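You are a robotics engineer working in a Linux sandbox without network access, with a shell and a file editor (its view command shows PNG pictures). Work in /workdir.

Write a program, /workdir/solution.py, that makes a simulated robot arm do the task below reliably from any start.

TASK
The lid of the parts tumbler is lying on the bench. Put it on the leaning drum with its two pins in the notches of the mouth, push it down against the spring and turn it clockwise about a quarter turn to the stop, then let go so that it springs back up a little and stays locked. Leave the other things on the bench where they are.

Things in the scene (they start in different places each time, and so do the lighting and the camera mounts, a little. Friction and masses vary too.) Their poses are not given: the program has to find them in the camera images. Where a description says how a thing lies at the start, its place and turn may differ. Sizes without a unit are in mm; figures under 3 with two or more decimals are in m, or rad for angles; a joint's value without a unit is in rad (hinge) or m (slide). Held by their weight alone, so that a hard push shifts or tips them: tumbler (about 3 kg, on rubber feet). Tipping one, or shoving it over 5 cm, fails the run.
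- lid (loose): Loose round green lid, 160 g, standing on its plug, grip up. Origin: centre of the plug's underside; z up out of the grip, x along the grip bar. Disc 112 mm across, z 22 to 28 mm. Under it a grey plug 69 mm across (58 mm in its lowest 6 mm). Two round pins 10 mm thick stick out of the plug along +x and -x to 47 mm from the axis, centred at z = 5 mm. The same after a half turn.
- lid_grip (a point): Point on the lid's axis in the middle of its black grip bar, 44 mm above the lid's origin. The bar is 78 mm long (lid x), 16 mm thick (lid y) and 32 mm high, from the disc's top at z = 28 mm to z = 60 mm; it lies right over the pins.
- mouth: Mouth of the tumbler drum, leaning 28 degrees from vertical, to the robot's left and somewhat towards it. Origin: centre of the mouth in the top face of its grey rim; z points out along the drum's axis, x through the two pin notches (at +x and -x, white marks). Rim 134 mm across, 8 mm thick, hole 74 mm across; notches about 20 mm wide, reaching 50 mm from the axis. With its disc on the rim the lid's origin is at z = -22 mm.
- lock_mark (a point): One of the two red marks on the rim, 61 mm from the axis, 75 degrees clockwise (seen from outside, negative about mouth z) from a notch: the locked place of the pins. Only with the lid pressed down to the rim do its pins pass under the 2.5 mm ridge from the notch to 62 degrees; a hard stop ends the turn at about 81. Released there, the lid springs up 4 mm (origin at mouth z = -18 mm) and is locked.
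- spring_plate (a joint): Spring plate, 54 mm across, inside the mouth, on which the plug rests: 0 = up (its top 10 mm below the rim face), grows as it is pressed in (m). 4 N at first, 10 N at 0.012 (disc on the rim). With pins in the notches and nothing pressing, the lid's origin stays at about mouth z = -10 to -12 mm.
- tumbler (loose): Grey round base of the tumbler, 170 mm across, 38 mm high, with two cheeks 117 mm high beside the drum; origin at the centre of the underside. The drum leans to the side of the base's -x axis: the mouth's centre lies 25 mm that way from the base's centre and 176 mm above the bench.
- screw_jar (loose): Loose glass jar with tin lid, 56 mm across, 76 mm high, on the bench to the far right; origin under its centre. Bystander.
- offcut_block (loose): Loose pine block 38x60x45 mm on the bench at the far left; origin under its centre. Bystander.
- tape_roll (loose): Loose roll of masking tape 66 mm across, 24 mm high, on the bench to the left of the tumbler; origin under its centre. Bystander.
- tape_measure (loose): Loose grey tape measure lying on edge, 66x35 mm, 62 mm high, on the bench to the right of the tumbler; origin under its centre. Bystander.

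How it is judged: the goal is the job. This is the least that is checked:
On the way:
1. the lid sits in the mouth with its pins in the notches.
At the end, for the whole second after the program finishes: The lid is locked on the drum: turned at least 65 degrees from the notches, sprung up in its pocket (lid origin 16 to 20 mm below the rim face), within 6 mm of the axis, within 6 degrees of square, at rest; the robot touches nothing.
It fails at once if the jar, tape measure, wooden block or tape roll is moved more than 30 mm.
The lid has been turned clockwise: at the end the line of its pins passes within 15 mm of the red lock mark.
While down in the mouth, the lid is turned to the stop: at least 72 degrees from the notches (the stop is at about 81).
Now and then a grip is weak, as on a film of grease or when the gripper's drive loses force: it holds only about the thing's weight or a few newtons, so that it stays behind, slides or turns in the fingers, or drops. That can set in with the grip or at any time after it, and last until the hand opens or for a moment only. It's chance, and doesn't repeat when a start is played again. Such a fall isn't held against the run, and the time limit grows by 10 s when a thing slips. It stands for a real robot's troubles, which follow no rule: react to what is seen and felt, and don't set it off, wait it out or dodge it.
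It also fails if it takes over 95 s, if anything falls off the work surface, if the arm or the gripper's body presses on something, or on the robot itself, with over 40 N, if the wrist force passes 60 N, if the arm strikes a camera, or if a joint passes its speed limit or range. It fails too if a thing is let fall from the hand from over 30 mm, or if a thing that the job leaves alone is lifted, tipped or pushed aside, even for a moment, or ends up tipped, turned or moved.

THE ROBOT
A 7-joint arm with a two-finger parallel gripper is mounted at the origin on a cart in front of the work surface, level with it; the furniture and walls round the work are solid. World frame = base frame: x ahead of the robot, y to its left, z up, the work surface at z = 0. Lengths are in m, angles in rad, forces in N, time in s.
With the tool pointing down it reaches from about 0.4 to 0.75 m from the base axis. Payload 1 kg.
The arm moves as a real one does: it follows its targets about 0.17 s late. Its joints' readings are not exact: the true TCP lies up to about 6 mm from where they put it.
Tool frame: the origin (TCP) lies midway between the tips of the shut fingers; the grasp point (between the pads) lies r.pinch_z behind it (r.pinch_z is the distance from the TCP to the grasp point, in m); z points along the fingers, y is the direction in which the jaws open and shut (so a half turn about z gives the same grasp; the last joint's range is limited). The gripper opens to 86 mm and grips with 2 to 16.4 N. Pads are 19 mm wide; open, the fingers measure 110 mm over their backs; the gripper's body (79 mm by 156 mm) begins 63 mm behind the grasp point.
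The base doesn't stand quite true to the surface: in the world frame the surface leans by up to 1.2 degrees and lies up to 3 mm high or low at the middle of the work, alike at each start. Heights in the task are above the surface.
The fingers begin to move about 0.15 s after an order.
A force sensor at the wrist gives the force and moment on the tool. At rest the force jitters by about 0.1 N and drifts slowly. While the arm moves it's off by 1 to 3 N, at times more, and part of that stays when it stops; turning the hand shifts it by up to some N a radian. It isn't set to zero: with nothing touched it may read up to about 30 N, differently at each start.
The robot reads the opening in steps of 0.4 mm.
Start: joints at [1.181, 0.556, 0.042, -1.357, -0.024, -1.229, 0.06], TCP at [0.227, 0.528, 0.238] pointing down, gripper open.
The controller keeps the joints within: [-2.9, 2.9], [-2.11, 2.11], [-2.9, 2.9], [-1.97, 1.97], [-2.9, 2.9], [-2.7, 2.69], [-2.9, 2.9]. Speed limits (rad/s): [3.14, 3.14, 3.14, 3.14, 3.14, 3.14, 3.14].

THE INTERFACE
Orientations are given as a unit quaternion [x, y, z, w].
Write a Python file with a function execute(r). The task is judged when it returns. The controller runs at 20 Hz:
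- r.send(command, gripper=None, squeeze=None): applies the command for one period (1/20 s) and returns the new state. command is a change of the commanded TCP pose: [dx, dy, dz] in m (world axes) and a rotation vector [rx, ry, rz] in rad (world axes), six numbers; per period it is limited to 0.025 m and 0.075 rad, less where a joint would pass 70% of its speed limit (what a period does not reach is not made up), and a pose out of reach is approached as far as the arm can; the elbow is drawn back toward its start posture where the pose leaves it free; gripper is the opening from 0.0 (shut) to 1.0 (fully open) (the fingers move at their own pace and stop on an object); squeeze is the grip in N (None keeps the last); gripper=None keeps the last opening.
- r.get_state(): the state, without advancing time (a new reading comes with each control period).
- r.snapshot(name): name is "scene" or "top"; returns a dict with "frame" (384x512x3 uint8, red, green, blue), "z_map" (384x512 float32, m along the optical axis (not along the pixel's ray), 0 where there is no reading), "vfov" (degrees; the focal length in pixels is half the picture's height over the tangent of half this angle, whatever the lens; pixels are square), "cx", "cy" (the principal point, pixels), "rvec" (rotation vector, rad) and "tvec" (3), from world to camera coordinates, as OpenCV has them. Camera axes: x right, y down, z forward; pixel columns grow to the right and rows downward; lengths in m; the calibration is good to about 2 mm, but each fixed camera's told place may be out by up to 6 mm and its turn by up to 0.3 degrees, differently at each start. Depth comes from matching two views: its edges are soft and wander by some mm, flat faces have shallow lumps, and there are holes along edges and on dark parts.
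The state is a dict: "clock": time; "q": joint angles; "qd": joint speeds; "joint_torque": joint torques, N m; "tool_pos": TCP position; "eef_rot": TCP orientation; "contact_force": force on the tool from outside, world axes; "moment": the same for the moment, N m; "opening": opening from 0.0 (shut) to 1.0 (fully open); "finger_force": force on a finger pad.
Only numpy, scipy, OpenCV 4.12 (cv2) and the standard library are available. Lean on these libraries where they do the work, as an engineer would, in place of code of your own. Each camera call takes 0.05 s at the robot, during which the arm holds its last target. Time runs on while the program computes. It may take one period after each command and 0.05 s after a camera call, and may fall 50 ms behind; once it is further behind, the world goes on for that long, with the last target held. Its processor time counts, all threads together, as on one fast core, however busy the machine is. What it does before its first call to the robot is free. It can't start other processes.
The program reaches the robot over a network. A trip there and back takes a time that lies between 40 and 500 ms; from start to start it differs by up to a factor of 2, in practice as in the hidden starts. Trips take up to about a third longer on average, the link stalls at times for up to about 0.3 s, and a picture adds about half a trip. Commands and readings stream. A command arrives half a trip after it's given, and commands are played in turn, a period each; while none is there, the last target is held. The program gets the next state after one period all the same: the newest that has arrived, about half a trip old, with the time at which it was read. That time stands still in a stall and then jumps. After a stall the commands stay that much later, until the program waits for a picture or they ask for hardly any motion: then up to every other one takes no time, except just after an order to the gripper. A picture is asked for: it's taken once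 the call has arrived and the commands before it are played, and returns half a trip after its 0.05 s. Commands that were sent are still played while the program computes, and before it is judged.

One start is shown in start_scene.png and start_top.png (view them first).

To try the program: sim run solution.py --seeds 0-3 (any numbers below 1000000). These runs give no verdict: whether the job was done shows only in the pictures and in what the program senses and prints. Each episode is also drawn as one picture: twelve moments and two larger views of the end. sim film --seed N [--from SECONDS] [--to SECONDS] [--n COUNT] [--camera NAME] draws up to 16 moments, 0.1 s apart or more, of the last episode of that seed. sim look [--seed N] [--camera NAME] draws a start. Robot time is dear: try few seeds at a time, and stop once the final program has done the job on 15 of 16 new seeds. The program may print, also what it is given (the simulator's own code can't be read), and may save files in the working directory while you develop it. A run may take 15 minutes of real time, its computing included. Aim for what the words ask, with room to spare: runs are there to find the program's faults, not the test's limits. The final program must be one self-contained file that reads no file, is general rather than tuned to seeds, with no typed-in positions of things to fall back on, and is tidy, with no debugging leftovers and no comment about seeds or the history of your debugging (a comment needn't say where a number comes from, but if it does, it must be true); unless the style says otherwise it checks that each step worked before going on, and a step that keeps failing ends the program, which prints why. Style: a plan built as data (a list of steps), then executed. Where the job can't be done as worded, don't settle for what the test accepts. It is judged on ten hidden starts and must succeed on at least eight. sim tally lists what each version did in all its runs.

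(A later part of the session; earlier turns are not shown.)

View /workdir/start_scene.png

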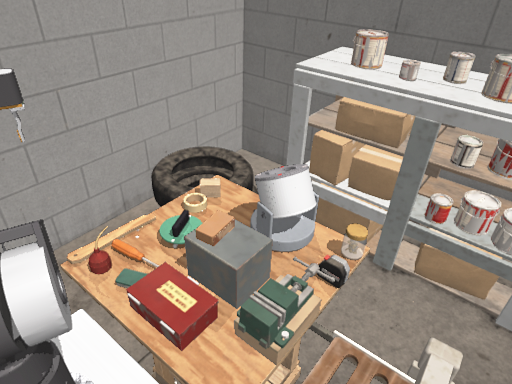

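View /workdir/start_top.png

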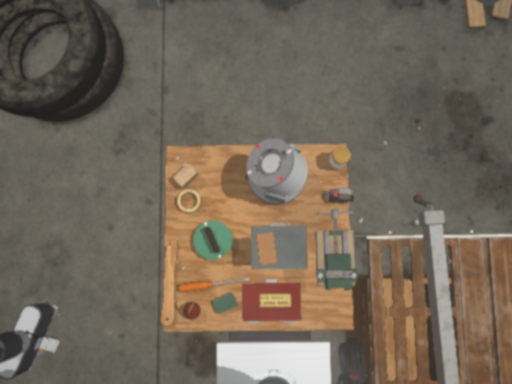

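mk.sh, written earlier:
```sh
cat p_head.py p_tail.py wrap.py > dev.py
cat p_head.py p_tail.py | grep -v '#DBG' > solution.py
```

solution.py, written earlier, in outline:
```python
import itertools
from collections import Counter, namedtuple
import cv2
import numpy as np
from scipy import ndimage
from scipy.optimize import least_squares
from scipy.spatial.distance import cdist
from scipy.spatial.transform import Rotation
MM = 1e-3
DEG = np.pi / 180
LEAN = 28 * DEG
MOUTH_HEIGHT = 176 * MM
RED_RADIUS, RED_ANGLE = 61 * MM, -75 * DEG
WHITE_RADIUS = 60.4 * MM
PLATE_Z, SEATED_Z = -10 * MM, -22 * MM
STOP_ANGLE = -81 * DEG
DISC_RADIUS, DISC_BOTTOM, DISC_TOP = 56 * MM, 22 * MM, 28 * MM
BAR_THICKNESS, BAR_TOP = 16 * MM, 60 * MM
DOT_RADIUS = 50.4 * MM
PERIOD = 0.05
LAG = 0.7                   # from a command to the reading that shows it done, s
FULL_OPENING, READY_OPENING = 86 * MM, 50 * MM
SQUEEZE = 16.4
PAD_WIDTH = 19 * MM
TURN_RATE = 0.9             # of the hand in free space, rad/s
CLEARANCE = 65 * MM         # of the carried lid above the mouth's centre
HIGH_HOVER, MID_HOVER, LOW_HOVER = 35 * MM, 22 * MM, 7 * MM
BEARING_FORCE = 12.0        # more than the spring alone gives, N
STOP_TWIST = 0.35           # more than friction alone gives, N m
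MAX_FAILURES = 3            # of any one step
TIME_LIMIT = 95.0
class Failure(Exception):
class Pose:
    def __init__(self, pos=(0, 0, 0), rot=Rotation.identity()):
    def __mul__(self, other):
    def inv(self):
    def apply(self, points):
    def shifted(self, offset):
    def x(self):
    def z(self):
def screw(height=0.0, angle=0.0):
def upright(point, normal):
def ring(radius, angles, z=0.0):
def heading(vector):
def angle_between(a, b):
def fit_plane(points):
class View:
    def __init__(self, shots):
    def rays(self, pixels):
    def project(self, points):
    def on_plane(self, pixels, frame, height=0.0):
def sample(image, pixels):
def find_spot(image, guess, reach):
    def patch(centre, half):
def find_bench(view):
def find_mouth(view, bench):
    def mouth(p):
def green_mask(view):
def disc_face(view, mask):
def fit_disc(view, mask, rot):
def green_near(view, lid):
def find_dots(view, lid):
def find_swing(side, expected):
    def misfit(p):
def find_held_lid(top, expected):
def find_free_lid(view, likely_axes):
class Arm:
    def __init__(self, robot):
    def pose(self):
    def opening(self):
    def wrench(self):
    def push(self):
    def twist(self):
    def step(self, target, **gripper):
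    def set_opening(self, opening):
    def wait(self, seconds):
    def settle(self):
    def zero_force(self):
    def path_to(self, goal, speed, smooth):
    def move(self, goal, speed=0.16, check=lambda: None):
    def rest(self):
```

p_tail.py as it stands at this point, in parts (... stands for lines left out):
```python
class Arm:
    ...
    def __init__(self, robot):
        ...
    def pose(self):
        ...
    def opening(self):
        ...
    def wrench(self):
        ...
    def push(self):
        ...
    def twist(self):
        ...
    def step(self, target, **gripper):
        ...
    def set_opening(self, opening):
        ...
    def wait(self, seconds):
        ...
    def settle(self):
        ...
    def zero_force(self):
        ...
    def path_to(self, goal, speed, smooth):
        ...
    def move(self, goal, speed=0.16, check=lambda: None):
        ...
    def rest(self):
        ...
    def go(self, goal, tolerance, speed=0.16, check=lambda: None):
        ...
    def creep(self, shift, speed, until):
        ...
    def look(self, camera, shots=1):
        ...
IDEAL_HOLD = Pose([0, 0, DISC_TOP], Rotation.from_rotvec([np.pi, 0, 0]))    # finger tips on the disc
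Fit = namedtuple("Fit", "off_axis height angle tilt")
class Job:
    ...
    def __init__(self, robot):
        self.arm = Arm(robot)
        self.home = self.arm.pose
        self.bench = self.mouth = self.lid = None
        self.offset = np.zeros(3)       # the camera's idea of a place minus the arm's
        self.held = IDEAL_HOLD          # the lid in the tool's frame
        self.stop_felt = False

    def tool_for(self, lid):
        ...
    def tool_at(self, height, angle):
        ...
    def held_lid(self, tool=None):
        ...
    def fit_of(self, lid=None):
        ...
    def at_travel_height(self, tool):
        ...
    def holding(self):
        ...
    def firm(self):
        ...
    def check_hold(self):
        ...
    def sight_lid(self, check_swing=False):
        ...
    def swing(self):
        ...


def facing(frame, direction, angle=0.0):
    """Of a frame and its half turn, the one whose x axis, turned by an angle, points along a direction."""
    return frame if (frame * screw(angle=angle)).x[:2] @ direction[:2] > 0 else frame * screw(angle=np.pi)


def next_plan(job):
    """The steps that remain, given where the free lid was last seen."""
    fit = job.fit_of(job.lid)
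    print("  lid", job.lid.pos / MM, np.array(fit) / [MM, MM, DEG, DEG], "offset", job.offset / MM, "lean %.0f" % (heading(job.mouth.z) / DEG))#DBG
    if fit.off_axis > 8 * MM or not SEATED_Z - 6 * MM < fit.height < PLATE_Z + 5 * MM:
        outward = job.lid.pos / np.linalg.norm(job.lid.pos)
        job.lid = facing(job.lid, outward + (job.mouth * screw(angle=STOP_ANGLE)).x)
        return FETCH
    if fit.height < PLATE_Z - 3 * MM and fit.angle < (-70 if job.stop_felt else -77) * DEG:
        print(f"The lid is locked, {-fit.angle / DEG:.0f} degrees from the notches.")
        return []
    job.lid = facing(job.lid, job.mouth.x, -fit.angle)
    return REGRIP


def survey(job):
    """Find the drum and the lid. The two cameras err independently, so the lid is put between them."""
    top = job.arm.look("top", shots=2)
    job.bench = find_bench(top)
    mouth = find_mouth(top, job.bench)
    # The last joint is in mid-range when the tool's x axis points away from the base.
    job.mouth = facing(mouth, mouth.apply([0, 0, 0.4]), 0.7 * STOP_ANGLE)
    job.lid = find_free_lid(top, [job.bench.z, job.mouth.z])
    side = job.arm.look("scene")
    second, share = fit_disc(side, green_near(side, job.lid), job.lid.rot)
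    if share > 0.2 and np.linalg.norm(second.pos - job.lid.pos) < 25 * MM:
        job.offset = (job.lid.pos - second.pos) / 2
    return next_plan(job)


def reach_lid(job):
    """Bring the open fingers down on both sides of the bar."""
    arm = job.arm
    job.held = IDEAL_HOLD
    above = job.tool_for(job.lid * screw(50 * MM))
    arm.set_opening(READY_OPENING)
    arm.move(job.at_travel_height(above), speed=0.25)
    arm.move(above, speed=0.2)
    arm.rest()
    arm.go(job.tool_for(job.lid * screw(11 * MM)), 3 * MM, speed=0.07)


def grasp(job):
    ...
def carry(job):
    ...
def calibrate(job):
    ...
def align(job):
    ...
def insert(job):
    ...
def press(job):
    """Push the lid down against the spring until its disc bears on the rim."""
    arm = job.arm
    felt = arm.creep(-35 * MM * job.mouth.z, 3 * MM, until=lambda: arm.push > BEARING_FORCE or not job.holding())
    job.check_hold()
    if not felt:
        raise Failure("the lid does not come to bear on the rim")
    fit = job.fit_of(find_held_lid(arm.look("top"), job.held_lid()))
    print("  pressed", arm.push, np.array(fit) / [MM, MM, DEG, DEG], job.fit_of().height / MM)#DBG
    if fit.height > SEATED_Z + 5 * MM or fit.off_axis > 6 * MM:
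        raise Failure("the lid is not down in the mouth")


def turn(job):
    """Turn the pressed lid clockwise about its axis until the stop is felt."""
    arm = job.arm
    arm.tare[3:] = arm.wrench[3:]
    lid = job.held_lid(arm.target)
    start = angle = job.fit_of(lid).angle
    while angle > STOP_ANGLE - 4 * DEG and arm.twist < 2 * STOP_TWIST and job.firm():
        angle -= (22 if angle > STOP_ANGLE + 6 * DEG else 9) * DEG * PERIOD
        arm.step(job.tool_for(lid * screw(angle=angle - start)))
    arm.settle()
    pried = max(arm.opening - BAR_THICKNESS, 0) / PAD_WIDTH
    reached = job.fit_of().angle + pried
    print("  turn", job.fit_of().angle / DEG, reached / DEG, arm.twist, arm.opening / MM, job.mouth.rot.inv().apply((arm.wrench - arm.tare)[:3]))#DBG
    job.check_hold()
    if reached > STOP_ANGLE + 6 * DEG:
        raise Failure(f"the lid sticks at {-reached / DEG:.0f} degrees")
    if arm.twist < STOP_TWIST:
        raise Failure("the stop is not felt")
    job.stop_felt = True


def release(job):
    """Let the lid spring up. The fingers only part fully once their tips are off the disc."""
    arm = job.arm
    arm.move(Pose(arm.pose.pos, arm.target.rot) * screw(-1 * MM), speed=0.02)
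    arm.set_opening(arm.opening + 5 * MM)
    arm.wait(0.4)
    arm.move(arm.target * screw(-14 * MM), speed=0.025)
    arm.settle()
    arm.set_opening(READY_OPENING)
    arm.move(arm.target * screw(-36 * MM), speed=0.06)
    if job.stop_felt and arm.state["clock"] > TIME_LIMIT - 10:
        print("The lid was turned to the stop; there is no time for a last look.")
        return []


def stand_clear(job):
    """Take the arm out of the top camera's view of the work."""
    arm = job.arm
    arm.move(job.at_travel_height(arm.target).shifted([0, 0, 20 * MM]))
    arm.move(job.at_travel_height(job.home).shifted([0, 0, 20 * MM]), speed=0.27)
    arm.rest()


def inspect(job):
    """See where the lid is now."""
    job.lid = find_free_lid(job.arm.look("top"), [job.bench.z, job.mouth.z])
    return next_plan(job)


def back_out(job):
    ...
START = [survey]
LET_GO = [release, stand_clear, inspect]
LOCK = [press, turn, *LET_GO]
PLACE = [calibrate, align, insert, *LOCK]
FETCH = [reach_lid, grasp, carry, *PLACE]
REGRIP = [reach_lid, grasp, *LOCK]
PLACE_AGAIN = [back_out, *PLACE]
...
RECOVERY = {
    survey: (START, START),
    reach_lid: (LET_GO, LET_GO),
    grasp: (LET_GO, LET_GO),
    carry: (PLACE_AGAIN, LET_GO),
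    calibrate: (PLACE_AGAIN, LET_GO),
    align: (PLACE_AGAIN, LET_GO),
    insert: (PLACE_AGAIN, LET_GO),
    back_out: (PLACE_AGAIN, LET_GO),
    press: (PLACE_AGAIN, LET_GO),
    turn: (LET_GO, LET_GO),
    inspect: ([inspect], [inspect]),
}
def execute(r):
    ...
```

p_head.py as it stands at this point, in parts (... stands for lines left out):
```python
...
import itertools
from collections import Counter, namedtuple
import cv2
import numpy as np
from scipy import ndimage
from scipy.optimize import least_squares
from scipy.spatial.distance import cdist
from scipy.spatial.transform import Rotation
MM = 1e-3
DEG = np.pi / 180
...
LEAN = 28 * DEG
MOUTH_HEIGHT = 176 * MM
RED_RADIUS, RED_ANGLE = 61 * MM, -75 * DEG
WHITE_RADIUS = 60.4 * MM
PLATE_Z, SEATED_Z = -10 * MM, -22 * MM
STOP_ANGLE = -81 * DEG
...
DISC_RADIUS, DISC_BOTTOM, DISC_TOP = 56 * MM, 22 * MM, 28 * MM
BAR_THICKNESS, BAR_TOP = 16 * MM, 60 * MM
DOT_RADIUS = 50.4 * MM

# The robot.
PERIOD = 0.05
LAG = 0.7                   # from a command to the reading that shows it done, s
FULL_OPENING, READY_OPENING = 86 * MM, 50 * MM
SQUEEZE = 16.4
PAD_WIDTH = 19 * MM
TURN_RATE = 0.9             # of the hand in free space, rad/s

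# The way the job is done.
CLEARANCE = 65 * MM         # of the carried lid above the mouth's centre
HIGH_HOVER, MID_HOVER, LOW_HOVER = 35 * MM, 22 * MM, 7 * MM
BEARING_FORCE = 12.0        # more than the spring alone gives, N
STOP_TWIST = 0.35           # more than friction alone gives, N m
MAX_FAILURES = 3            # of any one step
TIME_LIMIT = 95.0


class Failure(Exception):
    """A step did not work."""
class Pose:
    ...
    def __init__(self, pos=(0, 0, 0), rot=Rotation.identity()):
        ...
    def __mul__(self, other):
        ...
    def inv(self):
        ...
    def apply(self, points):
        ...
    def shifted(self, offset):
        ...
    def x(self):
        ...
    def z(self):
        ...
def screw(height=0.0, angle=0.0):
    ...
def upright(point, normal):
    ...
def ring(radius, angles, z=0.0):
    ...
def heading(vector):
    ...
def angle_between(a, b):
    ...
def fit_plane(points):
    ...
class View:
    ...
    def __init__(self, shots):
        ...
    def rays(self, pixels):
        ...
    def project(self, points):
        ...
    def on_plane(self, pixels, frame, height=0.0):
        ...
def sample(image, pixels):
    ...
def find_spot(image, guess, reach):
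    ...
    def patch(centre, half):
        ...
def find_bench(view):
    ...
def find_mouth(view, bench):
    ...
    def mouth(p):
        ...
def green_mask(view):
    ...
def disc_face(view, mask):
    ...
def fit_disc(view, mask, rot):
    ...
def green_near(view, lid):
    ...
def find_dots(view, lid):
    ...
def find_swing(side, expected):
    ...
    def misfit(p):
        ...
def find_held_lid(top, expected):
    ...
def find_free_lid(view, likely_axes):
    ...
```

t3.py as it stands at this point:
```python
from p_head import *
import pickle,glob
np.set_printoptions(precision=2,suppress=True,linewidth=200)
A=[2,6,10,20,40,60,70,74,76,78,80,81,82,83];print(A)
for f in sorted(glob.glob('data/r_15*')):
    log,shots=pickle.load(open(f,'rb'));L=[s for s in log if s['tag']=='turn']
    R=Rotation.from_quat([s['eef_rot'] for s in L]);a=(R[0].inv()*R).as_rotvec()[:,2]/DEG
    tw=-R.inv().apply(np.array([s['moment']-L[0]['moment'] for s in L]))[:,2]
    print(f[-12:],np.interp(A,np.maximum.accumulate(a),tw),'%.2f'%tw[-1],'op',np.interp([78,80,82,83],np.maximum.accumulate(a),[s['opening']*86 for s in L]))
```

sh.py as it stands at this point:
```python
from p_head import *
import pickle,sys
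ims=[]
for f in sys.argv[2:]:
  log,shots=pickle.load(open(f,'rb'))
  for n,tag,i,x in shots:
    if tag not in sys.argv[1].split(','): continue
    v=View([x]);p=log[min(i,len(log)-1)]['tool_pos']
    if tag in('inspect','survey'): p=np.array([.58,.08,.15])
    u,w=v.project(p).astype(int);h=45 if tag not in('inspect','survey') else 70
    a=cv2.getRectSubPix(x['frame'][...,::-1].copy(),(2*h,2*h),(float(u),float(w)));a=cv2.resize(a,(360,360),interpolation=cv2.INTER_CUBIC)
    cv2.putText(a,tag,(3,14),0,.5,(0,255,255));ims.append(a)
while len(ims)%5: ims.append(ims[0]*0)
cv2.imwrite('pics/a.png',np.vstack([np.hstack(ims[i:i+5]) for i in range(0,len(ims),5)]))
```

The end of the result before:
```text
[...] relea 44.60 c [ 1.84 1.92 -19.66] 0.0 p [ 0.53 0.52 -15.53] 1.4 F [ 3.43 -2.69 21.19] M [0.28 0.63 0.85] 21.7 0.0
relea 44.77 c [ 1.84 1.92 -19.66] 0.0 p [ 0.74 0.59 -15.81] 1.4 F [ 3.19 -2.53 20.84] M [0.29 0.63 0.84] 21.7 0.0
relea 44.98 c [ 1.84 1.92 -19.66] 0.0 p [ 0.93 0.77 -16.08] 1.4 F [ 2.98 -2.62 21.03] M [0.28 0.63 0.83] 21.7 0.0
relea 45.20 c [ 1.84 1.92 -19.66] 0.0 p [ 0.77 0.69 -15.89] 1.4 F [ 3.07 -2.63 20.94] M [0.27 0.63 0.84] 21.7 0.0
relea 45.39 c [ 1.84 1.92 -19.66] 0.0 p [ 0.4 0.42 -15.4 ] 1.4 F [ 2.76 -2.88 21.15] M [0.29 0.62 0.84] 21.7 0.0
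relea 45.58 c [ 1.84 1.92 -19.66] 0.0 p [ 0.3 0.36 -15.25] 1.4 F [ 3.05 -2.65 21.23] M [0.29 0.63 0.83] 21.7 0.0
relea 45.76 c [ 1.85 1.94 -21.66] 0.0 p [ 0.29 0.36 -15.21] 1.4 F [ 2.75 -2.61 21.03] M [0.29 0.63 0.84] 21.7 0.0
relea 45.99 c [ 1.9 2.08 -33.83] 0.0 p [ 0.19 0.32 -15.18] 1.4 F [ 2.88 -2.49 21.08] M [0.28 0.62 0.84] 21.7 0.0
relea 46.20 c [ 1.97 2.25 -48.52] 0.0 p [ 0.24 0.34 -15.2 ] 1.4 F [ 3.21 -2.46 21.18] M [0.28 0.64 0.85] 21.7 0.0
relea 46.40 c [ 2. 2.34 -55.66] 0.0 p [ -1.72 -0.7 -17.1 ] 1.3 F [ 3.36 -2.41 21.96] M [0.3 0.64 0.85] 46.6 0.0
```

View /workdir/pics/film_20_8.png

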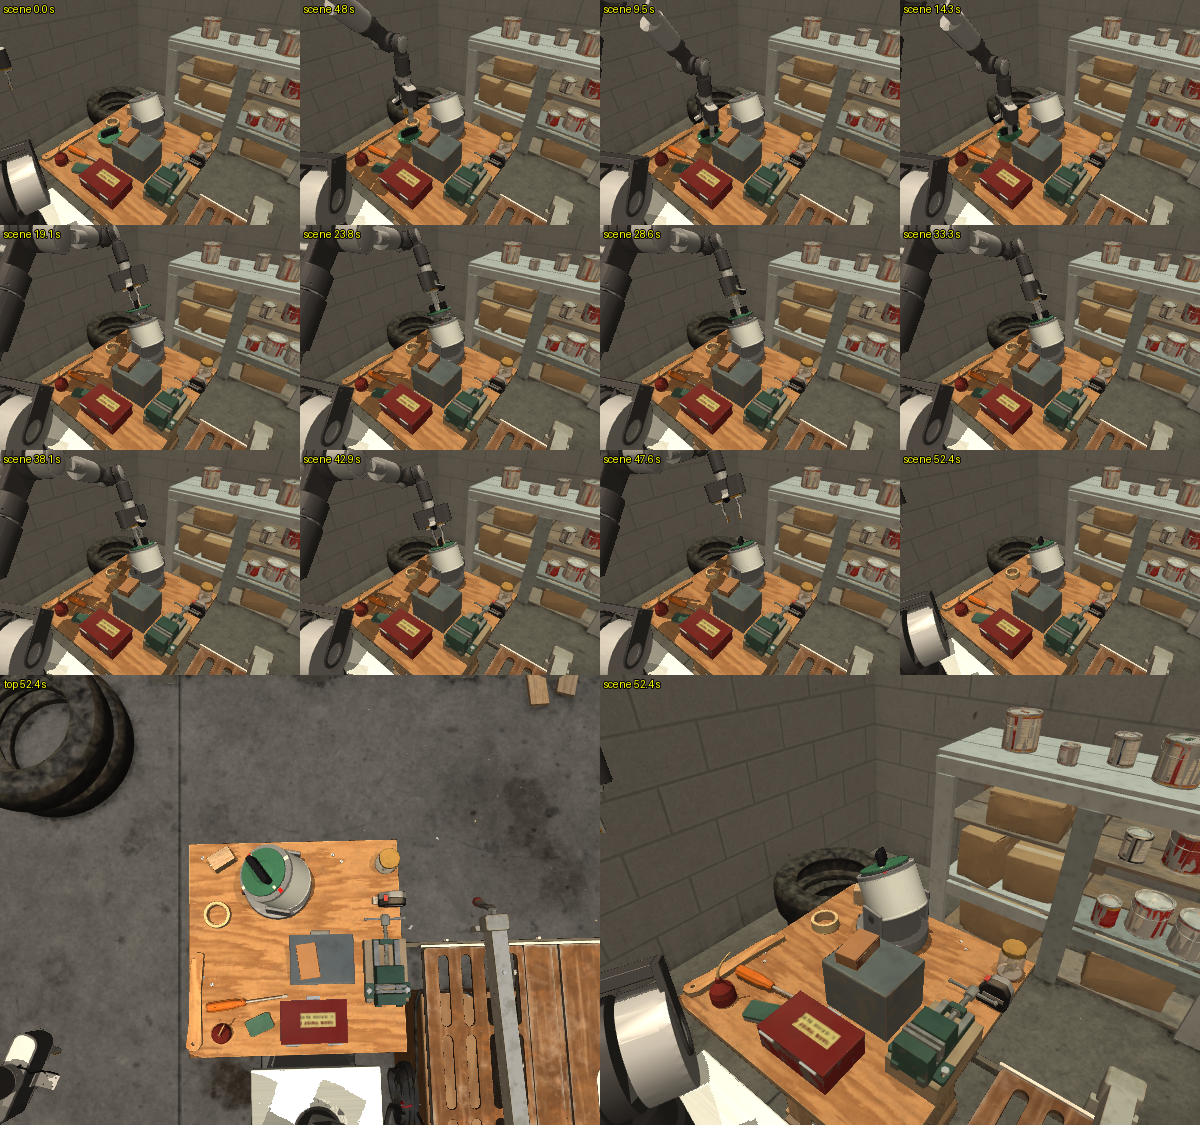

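```bash
cd /workdir; python3 - <<'E'
s=open('p_tail.py').read()
def rep(a,b):
    global s
    assert a in s,a
    s=s.replace(a,b)
a=s.index('def turn(job)');b=s.index('def release')
s=s[:a]+'''def turn(job):
    """Turn the pressed lid clockwise about its axis until the stop is felt."""
    arm = job.arm
    readings = []

    def resistance():
        """The rise in twist over the last few degrees; the sensor drifts too much over more."""
        now = job.fit_of().angle
        readings.append((now, arm.twist))
        return arm.twist - next(twist for then, twist in readings if then < now + 12 * DEG)

    lid = job.held_lid(arm.target)
    start = angle = job.fit_of(lid).angle
    while resistance() < 1.5 * STOP_TWIST and angle > STOP_ANGLE - 4 * DEG and job.firm():
        angle -= (22 if angle > STOP_ANGLE + 6 * DEG else 9) * DEG * PERIOD
        arm.step(job.tool_for(lid * screw(angle=angle - start)))
    arm.settle()
    pried = max(arm.opening - BAR_THICKNESS, 0) / PAD_WIDTH
    reached = job.fit_of().angle + pried
    print("  turn", job.fit_of().angle / DEG, reached / DEG, resistance(), arm.opening / MM, job.mouth.rot.inv().apply((arm.wrench - arm.tare)[:3]))#DBG
    job.check_hold()
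    if reached > STOP_ANGLE + 6 * DEG:
        raise Failure(f"the lid only gets to {-reached / DEG:.0f} degrees")
    if resistance() < STOP_TWIST:
        raise Failure("the stop is not felt")
    job.stop_felt = True


'''+s[b:]
rep('''    fit = job.fit_of(find_held_lid(arm.look("top"), job.held_lid()))
''','''    top = arm.look("top")
    lid, _ = fit_disc(top, green_near(top, job.held_lid()), job.mouth.rot)
    fit = job.fit_of(lid)
''')
rep("fit.height > SEATED_Z + 5 * MM or fit.off_axis > 6 * MM","fit.height > SEATED_Z + 6 * MM or fit.off_axis > 8 * MM")
open('p_tail.py','w').write(s)
s=open('p_head.py').read()
rep("STOP_TWIST = 0.35           # more than friction alone gives, N m","STOP_TWIST = 0.3            # a rise of more than friction alone gives, N m")
open('p_head.py','w').write(s)
E
sh mk.sh
cat > fault.py <<'E'

_send=_R.send
def _fsend(s,c,**k):
    n=sum(x['tag']==TAG for x in s.log)
    if s.tag==TAG and not getattr(s,'done',0):
        if MODE=='weak' and n==N: k=dict(gripper=0.0,squeeze=2.0);s.done=1;print('FAULT')
        if MODE=='drop' and n==N: k=dict(gripper=0.27);print('FAULT')
        if MODE=='drop' and n==N+8: k=dict(gripper=0.0);s.done=1
    return _send(s,c,**k)
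_R.send=_fsend
E
mkf(){ (cat dev.py; echo "TAG,MODE,N='$1','$2',$3"; cat fault.py) > f.py; sim run f.py --seeds $4; }
mkf turn weak 30 14; mkf carry weak 25 15; mkf carry drop 55 16; mkf calibrate drop 20 17
```

```text
seed 14: ran (53.49 s)
  peaks (forces smoothed over 0.04 s; joint_speed as a share of its limit): {'wrist_N': 25.62, 'joint_speed': 0.37}
  printed:
    0.0 survey
      lid [477.96 176.36   1.56] [270.87 -83.28 -82.87  28.  ] offset [ 1.08  3.13 -3.86] lean 80
    1.6 reach_lid
    8.8 grasp
      touch 0.3553312050890217
      grip 15.880944587327566 20.78085050637128 7.336786505469634 [0.12 2.3  0.15]
    13.4 carry
    18.4 calibrate
      sight [2.19 7.56 2.  ] 1 in mouth [ 7.6  -0.92 36.88]
      swing -1.6
      sight [ 6.24 -8.93 -0.24] 1 in mouth [ 6.38 -8.94 21.69]
      calib [-3.66  6.84 -3.19] [ 0.09  0.55 26.24] [6.24 8.92 0.24]
    23.9 align
      sight [0.07 0.41 0.48] 1 in mouth [0.07 0.35 7.45]
    27.5 insert
      insert -10.614745862667169 [0.51 0.57 3.25]
    32.1 press
      pressed 15.480932095322325 [  1.35 -22.23   0.     0.  ] -22.840082607416516
    36.7 turn
    FAULT
      turn -84.97260648264476 -79.88957406637088 0.1643697939875327 17.68559738134206 [ 2.14  5.6  26.31]
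    Step turn failed: the stop is not felt.
    43.0 release
    47.0 stand_clear
    51.1 inspect
      lid [614.49  -7.92 155.8 ] [  2.81 -19.62 -78.43   0.  ] offset [-2.57  9.97 -6.69] lean 80
    The lid is locked, 78 degrees from the notches.
    log data/r_15526948.pkl
seed 14 drawn, picture: /workdir/pics/film_21_14.png
1 run
seed 15: ran (70.47 s)
  peaks (forces smoothed over 0.04 s; joint_speed as a share of its limit): {'wrist_N': 14.66, 'joint_speed': 0.68}
  printed:
    0.0 survey
      lid [395.53 184.69   4.49] [ 254.17 -191.14 -117.41   28.  ] offset [-1.05  2.55 -1.21] lean 43
    1.4 reach_lid
    7.3 grasp
      touch -0.7518439952175224
      grip 15.880944587327566 23.824755487096922 8.59496456406058 [0.07 0.54 0.08]
    11.6 carry
    FAULT
    17.8 calibrate
      sight [3.29 4.1  1.28] 1 in mouth [ 8.71  6.09 32.18]
      swing -0.5
      sight [ 6.01 -3.51 -1.48] 1 in mouth [ 5.98 -3.54 20.48]
      calib [-1.61  5.16 -1.25] [ 4.57  1.32 28.13] [6.45 3.38 1.41]
    22.3 align
      sight [-0.4  -0.06  0.19] 1 in mouth [-0.11  0.04  7.21]
    25.2 insert
      insert -10.564455861447497 [-0.26  0.24  3.63]
    The hold is poor: leaving the lid in the notches to grip it afresh.
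    29.7 release
    32.8 stand_clear
    36.6 inspect
      lid [628.12  56.2  165.12] [  2.13 -10.    -1.31   0.  ] offset [-2.68  7.72 -3.21] lean 43
    37.2 reach_lid
    44.4 grasp
      touch 0.7404244394764776
      grip 15.880944587327566 16.396778225898743 0.02599714410853113 [ 0.08  0.28 -2.53]
    49.1 press
      pressed 14.470279783876993 [  3.42 -21.1    0.     0.  ] -19.646137502195014
    55.1 turn
      turn -84.83177441166205 -81.92556280767286 0.43124203842630177 16.963736263736262 [-4.56  1.2  12.54]
    60.5 release
    64.2 stand_clear
    68.3 inspect
      lid [623.47  53.48 159.48] [  3.33 -17.46 -76.37   0.  ] offset [-2.42  7.96 -2.56] lean 43
    The lid is locked, 76 degrees from the notches.
    log data/r_15610770.pkl
seed 15 drawn, picture: /workdir/pics/film_22_15.png
1 run
seed 16: ran (29.93 s)
  peaks (forces smoothed over 0.04 s; joint_speed as a share of its limit): {'wrist_N': 17.46, 'joint_speed': 0.33}
  printed:
    0.0 survey
      lid [446.93 157.03   1.  ] [ 250.71 -137.24  -42.72   28.  ] offset [-3.07 -2.94 -0.84] lean 56
    1.9 reach_lid
    7.6 grasp
      touch -3.556682246079249
      grip 15.880944587327566 24.195051438696282 11.003885607526824 [0.19 1.43 0.17]
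    11.5 carry
    FAULT
    Step carry failed: the lid has slipped out of the fingers.
    17.1 release
    20.5 stand_clear
    24.4 inspect
    Step inspect failed: the lid does not lie with its grip up.
    25.9 inspect
    Step inspect failed: the lid does not lie with its grip up.
    27.5 inspect
    Step inspect failed: the lid does not lie with its grip up.
    It keeps failing: giving up.
    log data/r_15647769.pkl
seed 16 drawn, picture: /workdir/pics/film_23_16.png
1 run
seed 17: ran (82.19 s)
  peaks (forces smoothed over 0.04 s; joint_speed as a share of its limit): {'wrist_N': 15.99, 'joint_speed': 0.62}
  printed:
    0.0 survey
      lid [405.95 154.39  -0.11] [ 298.67 -138.63  -81.2    28.  ] offset [-2.46  2.34 -4.36] lean 57
    1.5 reach_lid
    7.2 grasp
      touch -1.8356736401269311
      grip 15.880944587327566 22.28056924431712 10.066228171497063 [-0.13  0.02  0.16]
    11.4 carry
    17.5 calibrate
      sight [ 4.05  6.01 -4.99] 1 in mouth [ 6.56 -3.3  29.84]
    FAULT
      swing -1.6
    Step calibrate failed: the lid has slipped out of the fingers.
    23.2 release
    26.5 stand_clear
    31.2 inspect
      lid [675.58  58.02  12.96] [152.01 -96.   -69.42  19.56] offset [-2.5   2.36 -6.2 ] lean 57
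    31.8 reach_lid
    39.0 grasp
      touch 1.110055221708102
      grip 15.880944587327566 16.32687672972679 2.7515578971401995 [-1.34  2.38 -2.94]
    43.8 carry
    48.4 calibrate
      sight [-1.02  5.29 -5.03] 1 in mouth [ 5.04  1.52 30.04]
      swing -2.7
      sight [ 6.55 -2.95 -0.91] 1 in mouth [ 6.63 -2.93 21.09]
      calib [-3.14  4.43 -1.07] [ 0.52  0.02 33.95] [6.55 2.97 0.92]
    53.6 align
      sight [-0.42  0.17  1.12] 1 in mouth [-0.45  0.16  8.1 ]
    56.9 insert
      insert -10.367187409665245 [0.62 0.86 3.37]
    61.6 press
      pressed 15.752022645342121 [  2.43 -20.97   0.     0.  ] -24.061975877273767
    66.5 turn
      turn -84.66519673792351 -81.75898513393432 0.3910121113719548 16.963736263736262 [ 1.17  3.7  16.64]
    71.9 release
    75.7 stand_clear
    79.9 inspect
      lid [626.72 -23.78 152.21] [  2.53 -17.97 -79.12   0.  ] offset [-5.51  7.53 -6.45] lean 57
    The lid is locked, 79 degrees from the notches.
    log data/r_15734087.pkl
seed 17 drawn, picture: /workdir/pics/film_24_17.png
1 run
```

View /workdir/pics/film_23_16.png

View /workdir/pics/film_24_17.png

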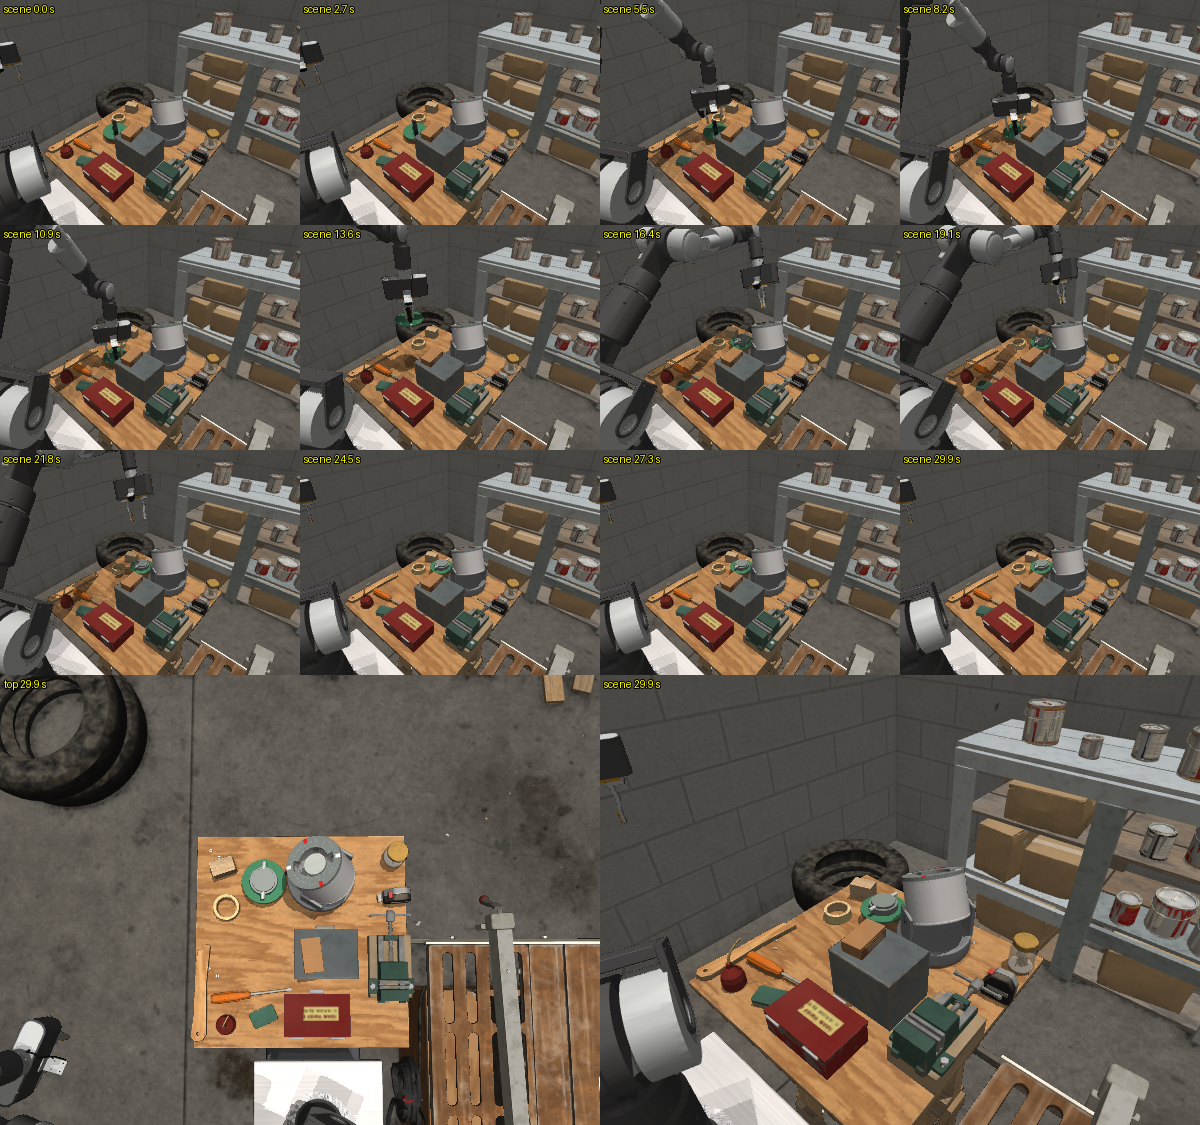

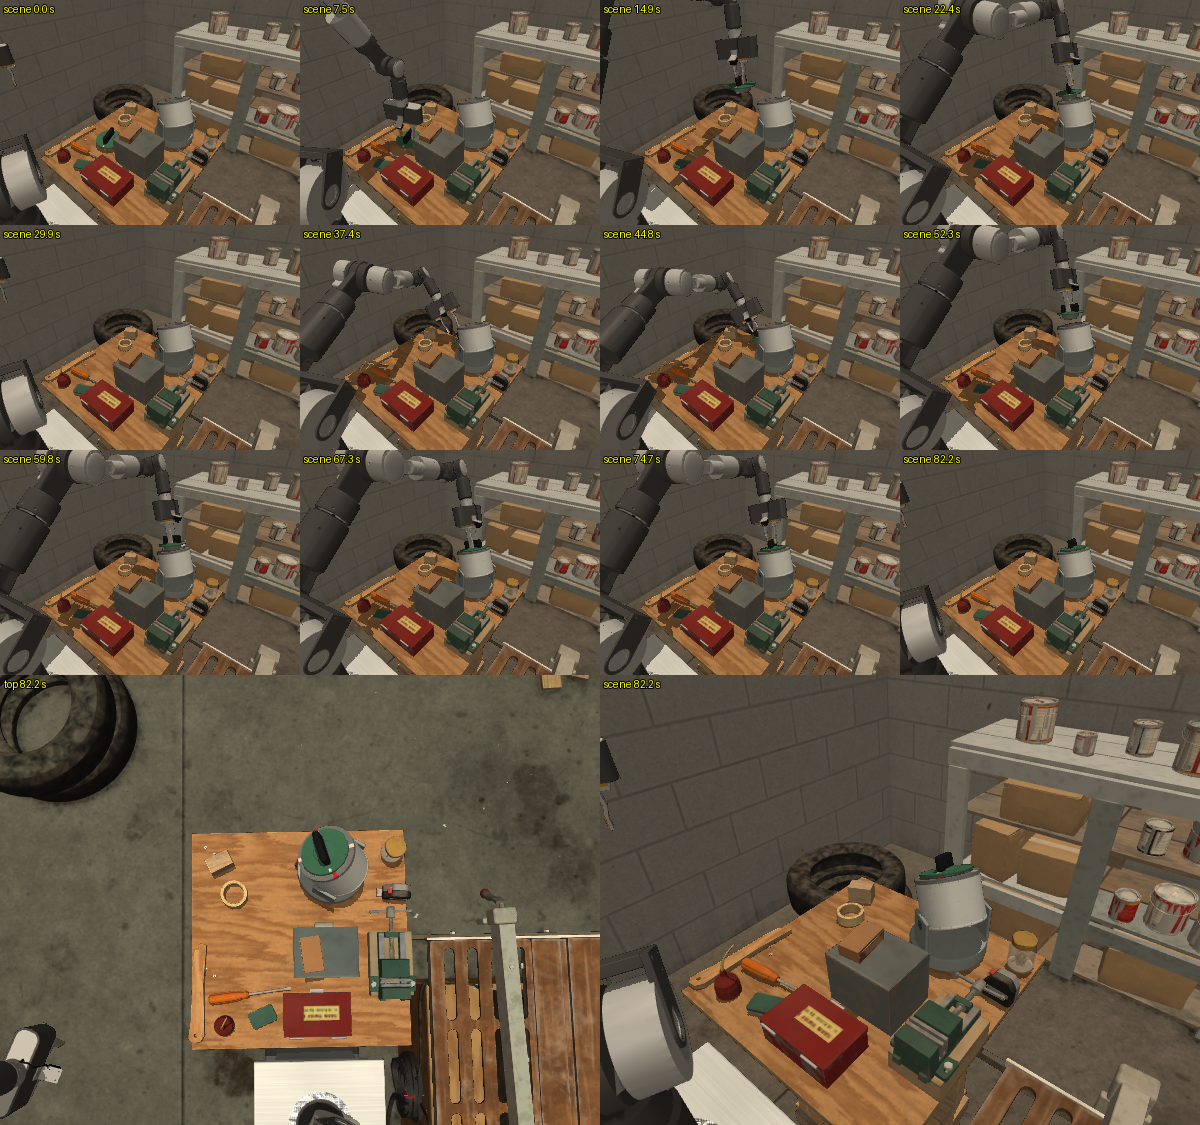

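```bash
cd /workdir; python3 - <<'E'
s=open('p_tail.py').read()
def rep(a,b):
    global s
    assert a in s,a
    s=s.replace(a,b)
rep('''        self.bench = self.mouth = self.lid = None
''','''        self.bench = self.mouth = self.lid = None
        self.surroundings = None        # depth points of the last picture without the arm
''')
rep('''def next_plan(job):
    """The steps that remain, given where the free lid was last seen."""
''','''def room_for_hand(points, tool):
    """Whether the gripper's body can come straight down to a pose without meeting the points."""
    points = points[np.linalg.norm(points - tool.pos, axis=1) < 0.4]
    for lift in np.arange(0, 0.2, 0.03):
        x, y, z = tool.shifted([0, 0, lift]).inv().apply(points).T
        if np.sum((abs(x) < BODY_WIDTH / 2) & (abs(y) < BODY_LENGTH / 2) & (z < -BODY_SETBACK)) > 15:
            return False
    return True


def locate_lid(job, top):
    job.lid = find_free_lid(top, [job.bench.z, job.mouth.z])
    job.surroundings = top.points[top.valid]


def next_plan(job):
    """The steps that remain, given where the free lid was last seen."""
''')
rep('''    job.lid = find_free_lid(top, [job.bench.z, job.mouth.z])
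    side''','''    locate_lid(job, top)
    side''')
rep('''    job.lid = find_free_lid(job.arm.look("top"), [job.bench.z, job.mouth.z])
''','''    locate_lid(job, job.arm.look("top"))
''')
rep('''    job.held = IDEAL_HOLD
    above''','''    job.held = IDEAL_HOLD
    if not room_for_hand(job.surroundings, job.lid * IDEAL_HOLD.inv()):
        raise Failure("there is no room for the hand over the lid")
    above''')
rep(".shifted([0, 0, 20 * MM])","")
rep('''        print(f"The lid is locked, {-fit.angle / DEG:.0f} degrees from the notches.")
''','''        print(f"The lid is locked: {-fit.angle / DEG:.0f} degrees from the notches, "
              f"{-fit.height / MM:.0f} mm below the rim, {fit.off_axis / MM:.0f} mm off the axis.")
''')
open('p_tail.py','w').write(s)
s=open('p_head.py').read()
rep("PAD_WIDTH = 19 * MM\n","PAD_WIDTH = 19 * MM\nBODY_WIDTH, BODY_LENGTH, BODY_SETBACK = 79 * MM, 156 * MM, 74 * MM\n")
open('p_head.py','w').write(s)
E
sh mk.sh; cat > t4.py <<'E'
from solution import *
import pickle,glob,time
np.set_printoptions(precision=2,suppress=True,linewidth=200)
ims=[]
for f in sorted(glob.glob('data/r_15*')):
    log,shots=pickle.load(open(f,'rb'));q=np.array([s['q'] for s in log]);qd=abs(np.array([s['qd'] for s in log])).max(1)
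    v=View([shots[0][3]]);B=find_bench(v);M=find_mouth(v,B);out=[]
    for n,tag,i,x in shots:
        if n=='top' and tag in('survey','inspect'):
            w=View([x])
            try: L=find_free_lid(w,[B.z,M.z])
            except Failure: continue
            t=time.time();out.append(room_for_hand(w.points[w.valid],L*IDEAL_HOLD.inv()));t=time.time()-t
    print(f[-12:],'q4max %.2f'%q[:,3].max(),log[q[:,3].argmax()]['tag'],'q7',q[:,6].min().round(2),q[:,6].max().round(2),'q6',q[:,5].min().round(2),log[qd.argmax()]['tag'],out,'%.3f'%t)
    d=abs(shots[0][3]['frame'].astype(int)-shots[-1][3]['frame']).max(2)
    ims.append(cv2.resize(np.clip(d*4,0,255).astype('u1')[115:345,150:380],(400,400)))
cv2.imwrite('pics/a.png',np.vstack([np.hstack(ims[i:i+4]) for i in range(0,16,4)]))
E
python3 t4.py
```

View /workdir/pics/a.png

```text
15140108.pkl q4max -0.18 stand_clear q7 -1.29 1.53 q6 -2.28 stand_clear [True, True, True] 0.012
15151533.pkl q4max -0.80 carry q7 -1.63 0.11 q6 -1.74 reach_lid [True, True, True] 0.013
15152492.pkl q4max -0.15 carry q7 -1.36 0.18 q6 -2.19 carry [True, True, True] 0.010
15174783.pkl q4max -0.28 stand_clear q7 -1.28 0.18 q6 -2.17 stand_clear [True, True, True, True] 0.011
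15306820.pkl q4max -0.85 stand_clear q7 -1.68 0.1 q6 -1.7 calibrate [True, True, True] 0.010
15307994.pkl q4max -0.74 stand_clear q7 -1.59 0.72 q6 -1.81 calibrate [True, True, True] 0.010
15310063.pkl q4max -0.18 carry q7 -1.3 0.22 q6 -2.22 stand_clear [True, True, True] 0.009
15314268.pkl q4max -0.60 stand_clear q7 -1.47 0.84 q6 -1.93 calibrate [True, True, True] 0.010
15361208.pkl q4max -0.19 carry q7 -1.37 0.28 q6 -2.22 stand_clear [True, True, True] 0.010
15363156.pkl q4max -0.39 stand_clear q7 -1.25 1.56 q6 -2.12 calibrate [True, True, True] 0.010
15364635.pkl q4max -0.43 stand_clear q7 -1.22 1.62 q6 -2.11 calibrate [True, True, True] 0.011
15391771.pkl q4max -0.20 carry q7 -1.34 0.31 q6 -2.24 stand_clear [True, True, True, True] 0.010
15526948.pkl q4max -0.96 stand_clear q7 -1.77 0.1 q6 -1.59 calibrate [True, True, True] 0.012
15610770.pkl q4max -0.19 stand_clear q7 -1.28 0.93 q6 -2.37 stand_clear [True, True, True, True] 0.015
15647769.pkl q4max -0.28 stand_clear q7 -0.68 0.12 q6 -2.12 stand_clear [True, True] 0.010
15734087.pkl q4max -0.22 reach_lid q7 -1.6 0.12 q6 -2.11 reach_lid [True, True, True, True] 0.012
```

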